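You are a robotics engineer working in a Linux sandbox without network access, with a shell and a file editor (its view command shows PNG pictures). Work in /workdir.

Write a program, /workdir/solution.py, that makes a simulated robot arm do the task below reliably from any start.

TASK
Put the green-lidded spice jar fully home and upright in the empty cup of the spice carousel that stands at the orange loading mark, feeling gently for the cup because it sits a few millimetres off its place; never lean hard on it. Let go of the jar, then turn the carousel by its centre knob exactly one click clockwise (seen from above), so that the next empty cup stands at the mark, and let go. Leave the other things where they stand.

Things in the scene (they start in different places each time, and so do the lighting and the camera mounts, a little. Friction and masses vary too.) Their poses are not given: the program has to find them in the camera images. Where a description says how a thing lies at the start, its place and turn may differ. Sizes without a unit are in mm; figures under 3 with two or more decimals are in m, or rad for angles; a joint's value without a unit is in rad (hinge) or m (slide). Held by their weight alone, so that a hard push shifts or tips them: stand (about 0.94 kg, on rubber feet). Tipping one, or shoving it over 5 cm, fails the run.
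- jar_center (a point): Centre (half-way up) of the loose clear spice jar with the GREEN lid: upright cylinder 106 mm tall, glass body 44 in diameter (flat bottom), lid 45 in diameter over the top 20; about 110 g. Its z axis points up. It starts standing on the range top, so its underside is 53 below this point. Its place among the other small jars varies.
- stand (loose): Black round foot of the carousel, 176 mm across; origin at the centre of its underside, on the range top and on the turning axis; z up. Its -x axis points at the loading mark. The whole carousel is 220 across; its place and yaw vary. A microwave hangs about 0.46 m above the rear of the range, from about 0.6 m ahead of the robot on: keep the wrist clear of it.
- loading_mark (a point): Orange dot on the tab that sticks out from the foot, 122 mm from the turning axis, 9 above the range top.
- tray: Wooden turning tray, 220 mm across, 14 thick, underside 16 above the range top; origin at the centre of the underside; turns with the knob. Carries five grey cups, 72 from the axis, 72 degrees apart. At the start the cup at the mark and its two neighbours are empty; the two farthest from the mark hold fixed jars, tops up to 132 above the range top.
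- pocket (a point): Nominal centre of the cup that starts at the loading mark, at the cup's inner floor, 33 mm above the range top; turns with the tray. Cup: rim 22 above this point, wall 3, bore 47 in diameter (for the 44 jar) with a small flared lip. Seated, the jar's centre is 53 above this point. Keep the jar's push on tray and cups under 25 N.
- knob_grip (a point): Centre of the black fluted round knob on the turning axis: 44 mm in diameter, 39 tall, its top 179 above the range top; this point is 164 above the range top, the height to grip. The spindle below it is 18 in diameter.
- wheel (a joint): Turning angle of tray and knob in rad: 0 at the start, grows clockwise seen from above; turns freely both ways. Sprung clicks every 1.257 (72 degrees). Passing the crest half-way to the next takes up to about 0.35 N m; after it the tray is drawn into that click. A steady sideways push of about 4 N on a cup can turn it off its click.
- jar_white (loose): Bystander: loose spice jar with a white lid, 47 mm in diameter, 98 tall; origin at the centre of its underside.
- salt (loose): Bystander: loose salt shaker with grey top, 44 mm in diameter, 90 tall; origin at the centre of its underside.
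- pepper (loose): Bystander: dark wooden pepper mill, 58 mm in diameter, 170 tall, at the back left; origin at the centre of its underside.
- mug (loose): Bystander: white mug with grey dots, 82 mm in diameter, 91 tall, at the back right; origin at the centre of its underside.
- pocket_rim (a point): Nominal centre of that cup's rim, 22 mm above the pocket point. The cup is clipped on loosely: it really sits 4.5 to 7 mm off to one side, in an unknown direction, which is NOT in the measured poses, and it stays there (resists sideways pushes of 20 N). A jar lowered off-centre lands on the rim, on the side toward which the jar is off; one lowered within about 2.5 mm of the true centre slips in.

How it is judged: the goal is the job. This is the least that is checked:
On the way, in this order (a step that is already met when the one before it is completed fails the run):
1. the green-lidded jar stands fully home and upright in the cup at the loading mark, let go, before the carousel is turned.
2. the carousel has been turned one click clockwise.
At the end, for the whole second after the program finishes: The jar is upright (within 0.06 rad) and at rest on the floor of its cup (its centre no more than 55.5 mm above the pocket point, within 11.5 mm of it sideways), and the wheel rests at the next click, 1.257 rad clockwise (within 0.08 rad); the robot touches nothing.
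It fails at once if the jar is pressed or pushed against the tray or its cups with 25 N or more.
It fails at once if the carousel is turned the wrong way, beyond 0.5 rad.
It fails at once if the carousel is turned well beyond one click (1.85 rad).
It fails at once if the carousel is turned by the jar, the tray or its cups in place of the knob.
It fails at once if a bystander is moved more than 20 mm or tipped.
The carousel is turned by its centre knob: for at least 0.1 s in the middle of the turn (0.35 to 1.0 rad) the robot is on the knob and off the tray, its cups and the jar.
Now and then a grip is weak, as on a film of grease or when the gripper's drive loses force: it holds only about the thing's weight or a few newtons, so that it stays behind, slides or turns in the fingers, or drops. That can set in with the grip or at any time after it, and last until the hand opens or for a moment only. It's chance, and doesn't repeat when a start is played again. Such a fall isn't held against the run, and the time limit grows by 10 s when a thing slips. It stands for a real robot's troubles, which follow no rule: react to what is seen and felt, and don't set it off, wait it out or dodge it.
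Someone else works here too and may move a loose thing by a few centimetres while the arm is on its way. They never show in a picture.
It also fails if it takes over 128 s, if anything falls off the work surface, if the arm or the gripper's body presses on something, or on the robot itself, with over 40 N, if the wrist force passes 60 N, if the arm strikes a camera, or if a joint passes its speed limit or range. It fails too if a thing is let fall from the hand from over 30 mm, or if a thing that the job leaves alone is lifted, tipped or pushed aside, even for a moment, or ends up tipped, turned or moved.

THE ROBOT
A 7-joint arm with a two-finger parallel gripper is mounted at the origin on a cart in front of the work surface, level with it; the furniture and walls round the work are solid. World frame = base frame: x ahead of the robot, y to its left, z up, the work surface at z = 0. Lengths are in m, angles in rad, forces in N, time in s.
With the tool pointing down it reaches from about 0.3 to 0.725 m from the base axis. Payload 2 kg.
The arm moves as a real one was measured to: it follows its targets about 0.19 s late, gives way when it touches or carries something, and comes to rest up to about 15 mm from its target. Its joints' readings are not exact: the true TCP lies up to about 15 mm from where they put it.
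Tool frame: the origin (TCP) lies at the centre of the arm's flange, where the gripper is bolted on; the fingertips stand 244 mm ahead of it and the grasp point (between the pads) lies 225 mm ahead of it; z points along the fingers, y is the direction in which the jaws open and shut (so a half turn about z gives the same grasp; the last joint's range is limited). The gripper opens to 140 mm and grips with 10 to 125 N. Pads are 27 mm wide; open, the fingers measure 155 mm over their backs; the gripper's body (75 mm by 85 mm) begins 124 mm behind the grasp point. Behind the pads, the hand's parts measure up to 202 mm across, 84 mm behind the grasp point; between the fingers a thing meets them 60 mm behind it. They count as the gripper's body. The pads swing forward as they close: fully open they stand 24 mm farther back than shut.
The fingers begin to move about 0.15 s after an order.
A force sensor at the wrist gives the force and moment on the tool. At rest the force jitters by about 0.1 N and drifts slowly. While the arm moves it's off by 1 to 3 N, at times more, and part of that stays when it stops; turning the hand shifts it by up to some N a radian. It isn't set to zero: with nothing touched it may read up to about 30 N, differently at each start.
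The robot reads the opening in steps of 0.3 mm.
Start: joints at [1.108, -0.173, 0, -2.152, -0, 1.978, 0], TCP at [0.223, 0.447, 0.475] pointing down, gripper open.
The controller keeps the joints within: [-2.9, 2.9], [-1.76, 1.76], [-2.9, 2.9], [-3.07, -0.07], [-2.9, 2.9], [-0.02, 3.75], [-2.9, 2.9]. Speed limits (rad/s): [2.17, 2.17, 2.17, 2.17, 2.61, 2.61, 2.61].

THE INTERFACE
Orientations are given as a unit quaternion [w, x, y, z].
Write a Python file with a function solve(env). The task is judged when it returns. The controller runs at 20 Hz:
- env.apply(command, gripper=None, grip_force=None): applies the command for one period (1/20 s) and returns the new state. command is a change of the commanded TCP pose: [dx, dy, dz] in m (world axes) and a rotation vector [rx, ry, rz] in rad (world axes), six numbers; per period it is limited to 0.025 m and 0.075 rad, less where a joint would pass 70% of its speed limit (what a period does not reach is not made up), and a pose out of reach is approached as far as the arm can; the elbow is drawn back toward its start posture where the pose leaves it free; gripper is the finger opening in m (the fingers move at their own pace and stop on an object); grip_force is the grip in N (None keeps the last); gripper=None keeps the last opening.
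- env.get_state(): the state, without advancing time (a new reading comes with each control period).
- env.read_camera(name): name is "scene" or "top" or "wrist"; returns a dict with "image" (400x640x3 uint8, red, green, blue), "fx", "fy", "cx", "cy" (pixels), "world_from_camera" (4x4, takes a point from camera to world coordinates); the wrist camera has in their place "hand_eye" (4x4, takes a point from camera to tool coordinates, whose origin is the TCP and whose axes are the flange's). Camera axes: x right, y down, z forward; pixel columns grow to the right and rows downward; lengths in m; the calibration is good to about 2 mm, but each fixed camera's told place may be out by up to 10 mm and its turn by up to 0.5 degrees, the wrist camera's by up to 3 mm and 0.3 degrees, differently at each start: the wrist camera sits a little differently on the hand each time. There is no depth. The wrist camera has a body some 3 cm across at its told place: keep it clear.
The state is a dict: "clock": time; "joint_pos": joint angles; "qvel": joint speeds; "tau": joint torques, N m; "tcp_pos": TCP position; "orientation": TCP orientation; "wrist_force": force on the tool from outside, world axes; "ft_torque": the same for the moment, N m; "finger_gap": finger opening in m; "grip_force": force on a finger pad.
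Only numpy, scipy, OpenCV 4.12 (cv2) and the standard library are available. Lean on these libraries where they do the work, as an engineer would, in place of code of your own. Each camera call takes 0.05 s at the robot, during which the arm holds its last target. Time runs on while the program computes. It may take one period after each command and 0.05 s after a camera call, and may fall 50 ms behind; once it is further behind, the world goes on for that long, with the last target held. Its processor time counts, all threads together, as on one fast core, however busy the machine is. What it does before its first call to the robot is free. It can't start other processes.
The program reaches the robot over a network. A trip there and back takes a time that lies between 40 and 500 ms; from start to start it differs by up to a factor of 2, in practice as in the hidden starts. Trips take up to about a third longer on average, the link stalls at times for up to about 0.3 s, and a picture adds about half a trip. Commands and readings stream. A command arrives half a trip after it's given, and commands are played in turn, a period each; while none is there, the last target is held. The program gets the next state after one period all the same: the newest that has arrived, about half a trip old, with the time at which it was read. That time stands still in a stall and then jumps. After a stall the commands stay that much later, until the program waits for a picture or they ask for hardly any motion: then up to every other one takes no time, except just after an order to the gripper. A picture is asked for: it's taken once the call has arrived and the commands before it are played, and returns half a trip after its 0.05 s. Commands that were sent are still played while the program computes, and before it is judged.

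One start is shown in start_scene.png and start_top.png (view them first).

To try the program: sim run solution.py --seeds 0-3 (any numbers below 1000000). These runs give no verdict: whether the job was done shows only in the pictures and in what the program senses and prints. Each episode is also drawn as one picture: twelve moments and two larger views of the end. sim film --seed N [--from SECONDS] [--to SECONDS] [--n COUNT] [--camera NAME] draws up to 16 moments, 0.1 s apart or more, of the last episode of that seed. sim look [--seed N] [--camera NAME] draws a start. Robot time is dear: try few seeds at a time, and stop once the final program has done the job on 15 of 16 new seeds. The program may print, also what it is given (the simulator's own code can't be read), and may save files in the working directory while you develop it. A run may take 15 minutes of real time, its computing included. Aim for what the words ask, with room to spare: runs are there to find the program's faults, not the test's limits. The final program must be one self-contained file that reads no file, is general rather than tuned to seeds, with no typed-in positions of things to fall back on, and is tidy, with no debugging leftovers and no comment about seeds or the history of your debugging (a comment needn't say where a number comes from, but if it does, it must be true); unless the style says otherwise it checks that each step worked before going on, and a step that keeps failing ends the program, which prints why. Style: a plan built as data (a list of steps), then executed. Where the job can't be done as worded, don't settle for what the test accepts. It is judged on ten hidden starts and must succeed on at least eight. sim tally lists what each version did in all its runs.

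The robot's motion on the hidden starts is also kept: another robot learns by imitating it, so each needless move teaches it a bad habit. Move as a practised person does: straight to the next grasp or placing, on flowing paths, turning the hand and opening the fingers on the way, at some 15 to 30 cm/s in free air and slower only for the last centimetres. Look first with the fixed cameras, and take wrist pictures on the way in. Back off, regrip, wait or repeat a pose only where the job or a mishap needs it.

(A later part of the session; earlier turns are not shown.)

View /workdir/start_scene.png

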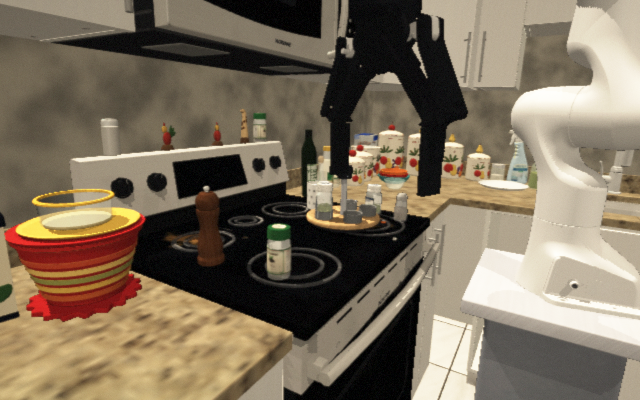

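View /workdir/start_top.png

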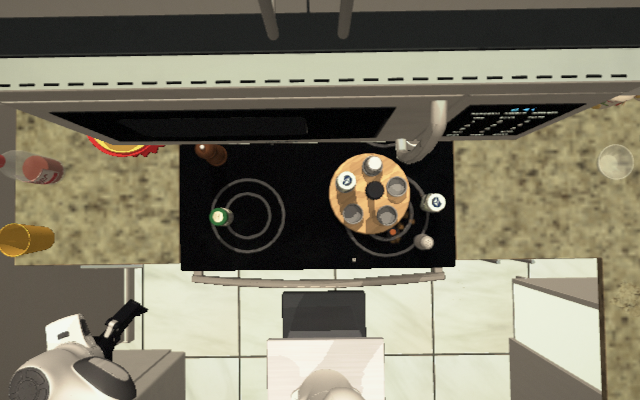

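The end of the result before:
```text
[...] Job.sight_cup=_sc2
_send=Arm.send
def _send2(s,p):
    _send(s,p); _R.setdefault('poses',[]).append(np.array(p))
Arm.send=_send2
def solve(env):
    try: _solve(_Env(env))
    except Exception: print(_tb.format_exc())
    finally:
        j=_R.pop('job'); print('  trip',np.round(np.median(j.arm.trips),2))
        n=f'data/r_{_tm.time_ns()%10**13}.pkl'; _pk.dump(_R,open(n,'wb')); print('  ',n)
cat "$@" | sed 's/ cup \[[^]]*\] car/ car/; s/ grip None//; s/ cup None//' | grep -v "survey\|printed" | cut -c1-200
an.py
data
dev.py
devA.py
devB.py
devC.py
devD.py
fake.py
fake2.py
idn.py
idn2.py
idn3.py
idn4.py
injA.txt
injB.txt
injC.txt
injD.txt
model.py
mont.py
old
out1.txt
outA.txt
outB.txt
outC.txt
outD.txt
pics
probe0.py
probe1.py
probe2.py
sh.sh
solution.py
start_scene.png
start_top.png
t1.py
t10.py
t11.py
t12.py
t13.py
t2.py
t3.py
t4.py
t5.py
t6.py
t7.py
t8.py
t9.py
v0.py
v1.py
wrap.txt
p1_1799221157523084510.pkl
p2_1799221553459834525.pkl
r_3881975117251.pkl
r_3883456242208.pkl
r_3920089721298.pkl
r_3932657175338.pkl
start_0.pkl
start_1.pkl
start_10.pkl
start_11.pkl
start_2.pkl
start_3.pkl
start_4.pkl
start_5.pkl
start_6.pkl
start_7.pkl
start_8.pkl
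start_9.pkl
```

View /workdir/start_scene.png

```bash
cd /workdir && cat an.py; cat model.py; cat fake2.py; cat injC.txt; cat outB.txt | head -40; ls pics old
```

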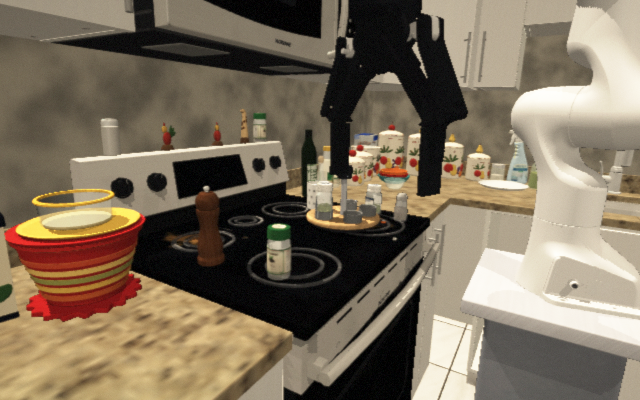

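```text
from solution import *
import pickle,sys
np.set_printoptions(precision=2,suppress=True,linewidth=220)
def load(n): return pickle.load(open(n,'rb'))
def show(R,a,b,k=2):
    pi={i:n for n,i,_,_ in R['pics']}; mk={i:n for n,i,_ in R['marks']}
    for i in range(a,min(b,len(R['log']))):
        if i in mk: print('--',mk[i])
        if i in pi: print('   pic')
        if i%k: continue
        s=R['log'][i][2];p=R['poses'][i];Rm=Rotation.from_quat(s['orientation'],scalar_first=True);g=s['tcp_pos']+Rm.apply(GRASP_POINT)
        print(i,round(s['clock'],2),(p[:3]*1e3).round(1),p[3:],(g*1e3).round(1),((Rm*hand_turn(p).inv()).as_rotvec()*1e3).round(),s['wrist_force'].round(1),s['ft_torque'],round(s['finger_gap']*1e3,1),round(s['grip_force']))
def view(R,k):
    n,i,s,d=R['pics'][k]
    if n!='wrist': return View(d,d['world_from_camera'])
    T=np.eye(4);T[:3,:3]=Rotation.from_quat(s['orientation'],scalar_first=True).as_matrix();T[:3,3]=s['tcp_pos']
    return View(d,T@d['hand_eye'])
def mont(R,out='pics/a.png',ks=None):
    ims=[cv2.putText(np.ascontiguousarray(d['image'][...,::-1]),f"{k} {s['clock']:.1f}",(5,20),0,.7,(0,255,255),2) for k,(n,i,s,d) in enumerate(R['pics']) if ks is None or k in ks]
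    while len(ims)%3: ims.append(ims[0]*0)
    cv2.imwrite(out,np.vstack([np.hstack(ims[i:i+3]) for i in range(0,len(ims),3)]))
if __name__=='__main__':
    R=load(sys.argv[1]);print(R['marks']);show(R,*map(int,sys.argv[2:]));mont(R)
from idn import *
import glob
Q0=np.array([1.108,-0.173,0,-2.152,0,1.978,0])
KQ=np.diag([40,30,50,25,35,25,10.]);KX=np.diag([400]*3+[15.]*3);DQ=np.diag([4,6,5,5,3,2,1.]);DX=np.diag([37]*3+[2.]*3)
FP=np.array([.35,-.1,.4,.8,.72,.55,.41]);FN=np.array([-.15,-1.1,-.3,-.7,-.65,-.87,-.23])
def flange(q):
    g,R,J=fkj(q); r=-R[:,2]*.225; Jf=J.copy(); Jf[:3]+=np.cross(J[3:].T,r).T; return g+r,R,Jf,J
class Sim:
    def __init__(s,k=.04,fp=FP,fn=FN):
        s.q=Q0.copy();s.qc=Q0.copy();p,R,_,_=flange(Q0);s.p=p;s.R=Rotation.from_matrix(R);s.k=k;s.v=np.zeros(7);s.fp=fp;s.fn=fn;s.load=np.zeros(3);s.old=Q0.copy()
    def step(s,c,pull=1):
        s.p=s.p+c[:3];s.R=Rotation.from_rotvec(c[3:])*s.R
        for it in range(2):
            p,R,J,_=flange(s.qc);Ji=np.linalg.pinv(J)
            s.qc=s.qc+Ji@np.r_[s.p-p,(s.R*Rotation.from_matrix(R).inv()).as_rotvec()]+(it==0)*s.k*(np.eye(7)-Ji@J)@((Q0-s.qc)*[0,0,1,0,0,0,0])*pull
        _,_,J,Jg=flange(s.q);K=KQ+J.T@KX@J;D=DQ+J.T@DX@J;h=.025
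        for sub in range(2):
            t=K@(s.old-s.q)+Jg[:3].T@s.load;A=D+h*K*.5
            for it in range(12):
                for j in range(7):
                    r=t[j]-A[j]@s.v+A[j,j]*s.v[j]
                    s.v[j]=(r-np.clip(r,s.fn[j],s.fp[j]))/A[j,j]
            s.q=s.q+h*s.v
        s.old=s.qc.copy()
def replay(R,trip,**kw):
    s=Sim(**kw);pi={i:st for _,i,st,_ in R['pics'][1:]};out=[];hold=False
    for i,(c,k,st) in enumerate(R['log']):
        if i in pi:
            for _ in range(round((trip+.05)/.05)): s.step(np.zeros(6),0)
            out.append((i,s.q.copy(),pi[i]['joint_pos']))
            for _ in range(round((trip*.5+.1)/.05)): s.step(np.zeros(6),0)
        if 'gripper' in k: s.load=np.array([0,0,-1.08])*(k['gripper']<.05 and i<150)
        s.step(c)
    return out
if __name__=='__main__':
  np.set_printoptions(precision=1,suppress=True,linewidth=220)
  Rs=[(load(f),t) for f,t in zip(sorted(glob.glob('data/r_*')),(.38,.22,.31))]
  for k in (.03,.04,.05):
    e=np.array([a-b for R,t in Rs for i,a,b in replay(R,t,k=k)]);print(k,e.std(0)*1e3)
  for R,t in Rs:
    for i,a,b in replay(R,t,k=.04): print(i,(a-b)*1e3,(fkj(a)[0]-fkj(b)[0])*1e3)
from fake import *
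np.set_printoptions(precision=1,suppress=True,linewidth=200)
P=lambda *a:np.array(a,float)
def run(cx,cy,side,sc):
    mid=(FP+FN)/2;hf=(FP-FN)/2*sc
    e=Env(.3,fp=mid+hf,fn=mid-hf);a=S.Arm(e);a.trips=[.3];out=[]
    def rec():
        b=a.point()+a.turn().apply(S.hand_turn(a.pose).inv().apply([0,0,-.072]))+[0,0,.072];out.append((b-a.pose[:3])*1e3)
    jy=cy+side*.25
    a.move([(P(.47,jy+.05,.224,.2,.2),.28),(P(.5,jy,.15,.2,.2),.22)]);a.hold(.6);rec()
    a.move([(P(.51,jy-.01,.136,.2,.2),.13),(P(.51,jy-.01,.072,.2,.2),.13)],.35);a.hold(.7);rec()
    a.move([(P(.51,jy-.01,.165,.2,.2),.25),(P(cx-.005,cy+side*.065,.165,.2,.2),.25)]);a.hold(.7);rec()
    a.move([(P(cx,cy,.155,.2,.2),.13),(P(cx,cy,.143,.2,.2),.065)],.3);a.hold(.6);rec()
    a.move([(P(cx,cy,.127,.2,.2),.025)],.1);a.hold(.4);rec()
    a.move([(P(cx,cy,.105,.2,.2),.025)],.1);a.hold(.4)
    a.move([(P(cx,cy,.18,.2,.2),.2),(P(cx+.03,cy,.192,.5,.25),.2),(P(cx+.07,cy+.01,.183,.5,.25),.13),(P(cx+.07,cy+.01,.167,.5,.25),.065)],.35);a.hold(.7);rec()
    return np.array(out)
for S.TRAIL,S.EPS,S.GAIN in [(1,.001,.9),(.3,.001,.9),(.2,.001,.9),(.13,.001,.9),(.2,.003,.9),(.2,.001,1.0),(.2,.003,1.0)]:
    o=np.array([run(*c) for c in [(.42,.1,-1,1.1),(.48,-.05,1,1),(.45,.03,-1,.9)]])
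    print(S.TRAIL,S.EPS,S.GAIN,np.hypot(o[...,0],o[...,1]).mean(0),np.hypot(*(o[:,4]-o[:,2]).T[:2]))
AIM_BIAS=AIM_BIAS+[-0.005,0.004,0]
_lo=Job.lift_off_rim
def _lo2(s,l,k):
    _lo(s,l,k);print('    felt',np.round(s.felt[-1]*1e3,1),np.round(l,2))
Job.lift_off_rim=_lo2
seed 14: ran (30.1 s, 0.17 s of it while the program computed)
  peaks (forces smoothed over 0.04 s; joint_speed as a share of its limit): {'wrist_N': 7.83, 'joint_speed': 0.71}
  printed:
      [0.0-0.4] survey the range: jar [522.1, -211.1, 0.0] cup None car ([599.6, 56.2, 0.0], 0.44) pt [223.5, 447.8, 250.8] grip None
      [0.4-4.4] reach for the jar: jar [527.0, -230.8, 4.1] cup None car ([602.0, 46.4, 4.1], 0.44) pt [522.5, -209.7, 150.8] grip None
      [4.4-6.5] grasp the jar: jar [527.0, -230.8, 4.1] cup None car ([602.0, 46.4, 4.1], 0.44) pt [526.6, -230.5, 74.3] grip [-18.9, 0.4, 69.2]
      [6.5-8.1] carry the jar: jar [552.0, -112.4, 98.6] cup None car ([602.0, 46.4, 4.1], 0.44) pt [553.1, -112.1, 170.3] grip [-18.9, 0.4, 69.2]
        sight: cup [540.3   4.7  33.4] jar-cup [ 24.1 -42.8  63.6] offset 6.6
      [8.1-9.6] aim at the cup: jar [554.6, -24.6, 87.1] cup [540.3, 4.7, 33.4] car ([611.9, 37.2, 0.4], 0.43) pt [554.7, -24.2, 160.4] grip [-18.3, 0.8, 70.9]
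        sight: cup [540.5   6.5  34.7] jar-cup [-4.4 -7.1 32.8] offset 7.1
      [9.6-14.1] seat the jar: jar [540.1, 7.4, 36.1] cup [540.5, 6.5, 34.7] car ([612.6, 39.2, 1.7], 0.43) pt [540.3, 8.2, 108.5] grip [-18.7, 0.6, 69.9]
      [14.1-15.8] reach for the knob: jar [540.1, 7.4, 36.1] cup [540.5, 6.5, 34.7] car ([612.6, 39.2, 1.7], 0.43) pt [585.3, 24.1, 197.0] grip [-18.7, 0.6, 69.9]
      [15.8-17.4] grip the knob: jar [539.7, 7.0, 35.9] cup [540.5, 6.5, 34.7] car ([611.2, 37.2, 2.0], 0.41) pt [612.0, 40.6, 169.5] grip [-18.7, 0.6, 69.9]
      [17.4-19.3] turn the knob: jar [539.7, 7.0, 35.9] cup [540.5, 6.5, 34.7] car ([611.2, 37.2, 2.0], 0.41) pt [605.9, 41.0, 171.7] grip [-18.7, 0.6, 69.9]
      [19.3-20.3] leave the knob: jar [539.7, 7.0, 35.9] cup [540.5, 6.5, 34.7] car ([611.2, 37.2, 2.0], 0.41) pt [613.2, 38.1, 179.1] grip [-18.7, 0.6, 69.9]
      [20.3-21.2] check the click: jar [539.3, 10.4, 35.7] cup [540.5, 6.5, 34.7] car ([610.7, 40.1, 2.4], 0.43) pt [593.7, 55.1, 219.2] grip [-18.7, 0.6, 69.9]
    21.2 s, check the click: the carousel has turned 0.04 rad
      [21.2-23.5] reach for the knob: jar [539.3, 10.4, 35.7] cup [540.5, 6.5, 34.7] car ([610.7, 40.1, 2.4], 0.43) pt [597.5, 46.1, 205.8] grip [-18.7, 0.6, 69.9]
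      [23.5-25.0] grip the knob: jar [538.6, 8.3, 34.5] cup [540.5, 6.5, 34.7] car ([610.7, 36.8, 1.1], 0.41) pt [609.8, 41.3, 168.7] grip [-18.7, 0.6, 69.9]
      [25.0-26.9] turn the knob: jar [538.6, 8.3, 34.5] cup [540.5, 6.5, 34.7] car ([610.7, 36.8, 1.1], 0.41) pt [610.5, 43.0, 170.0] grip [-18.7, 0.6, 69.9]
      [26.9-27.9] leave the knob: jar [538.6, 8.3, 34.5] cup [540.5, 6.5, 34.7] car ([610.7, 36.8, 1.1], 0.41) pt [611.3, 38.0, 177.9] grip [-18.7, 0.6, 69.9]
    done: the jar is home and the carousel has turned 1.25 rad
      [27.9-28.6] check the click: jar [554.3, 96.8, 31.8] cup [540.5, 6.5, 34.7] car ([609.3, 40.0, 0.3], 0.43) pt [591.3, 55.2, 219.1] grip [-18.7, 0.6, 69.9]
      trip 0.36
       data/r_3881975117251.pkl
seed 14 drawn, picture: /workdir/pics/film_33_14.png
1 run
old:
r_2142586217005.pkl
r_2175585037164.pkl
r_2215945668906.pkl
r_2728724336562.pkl
r_2736368423112.pkl
r_2739607849204.pkl
r_2774957398717.pkl
r_3199420779762.pkl
r_3209841413426.pkl
r_3230617525314.pkl
r_3251417740786.pkl
r_3350124299764.pkl
r_3363875136207.pkl
r_3382983022491.pkl
r_3407353004353.pkl
sol_v2.py

pics:
a.png
b.png
film_15_2.png
film_16_3.png
film_20_0.png
film_20_1.png
film_20_2.png
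film_20_3.png
film_24_1.png
film_24_4.png
film_24_5.png
film_24_6.png
film_32_1.png
film_32_10.png
film_32_11.png
film_32_12.png
film_32_4.png
film_32_7.png
film_32_8.png
film_32_9.png
film_33_14.png
film_34_15.png
film_35_13.png
film_36_16.png
look_1.png
look_2.png
look_3.png
look_4.png
m_s.png
m_t.png
part_0_1.png
```

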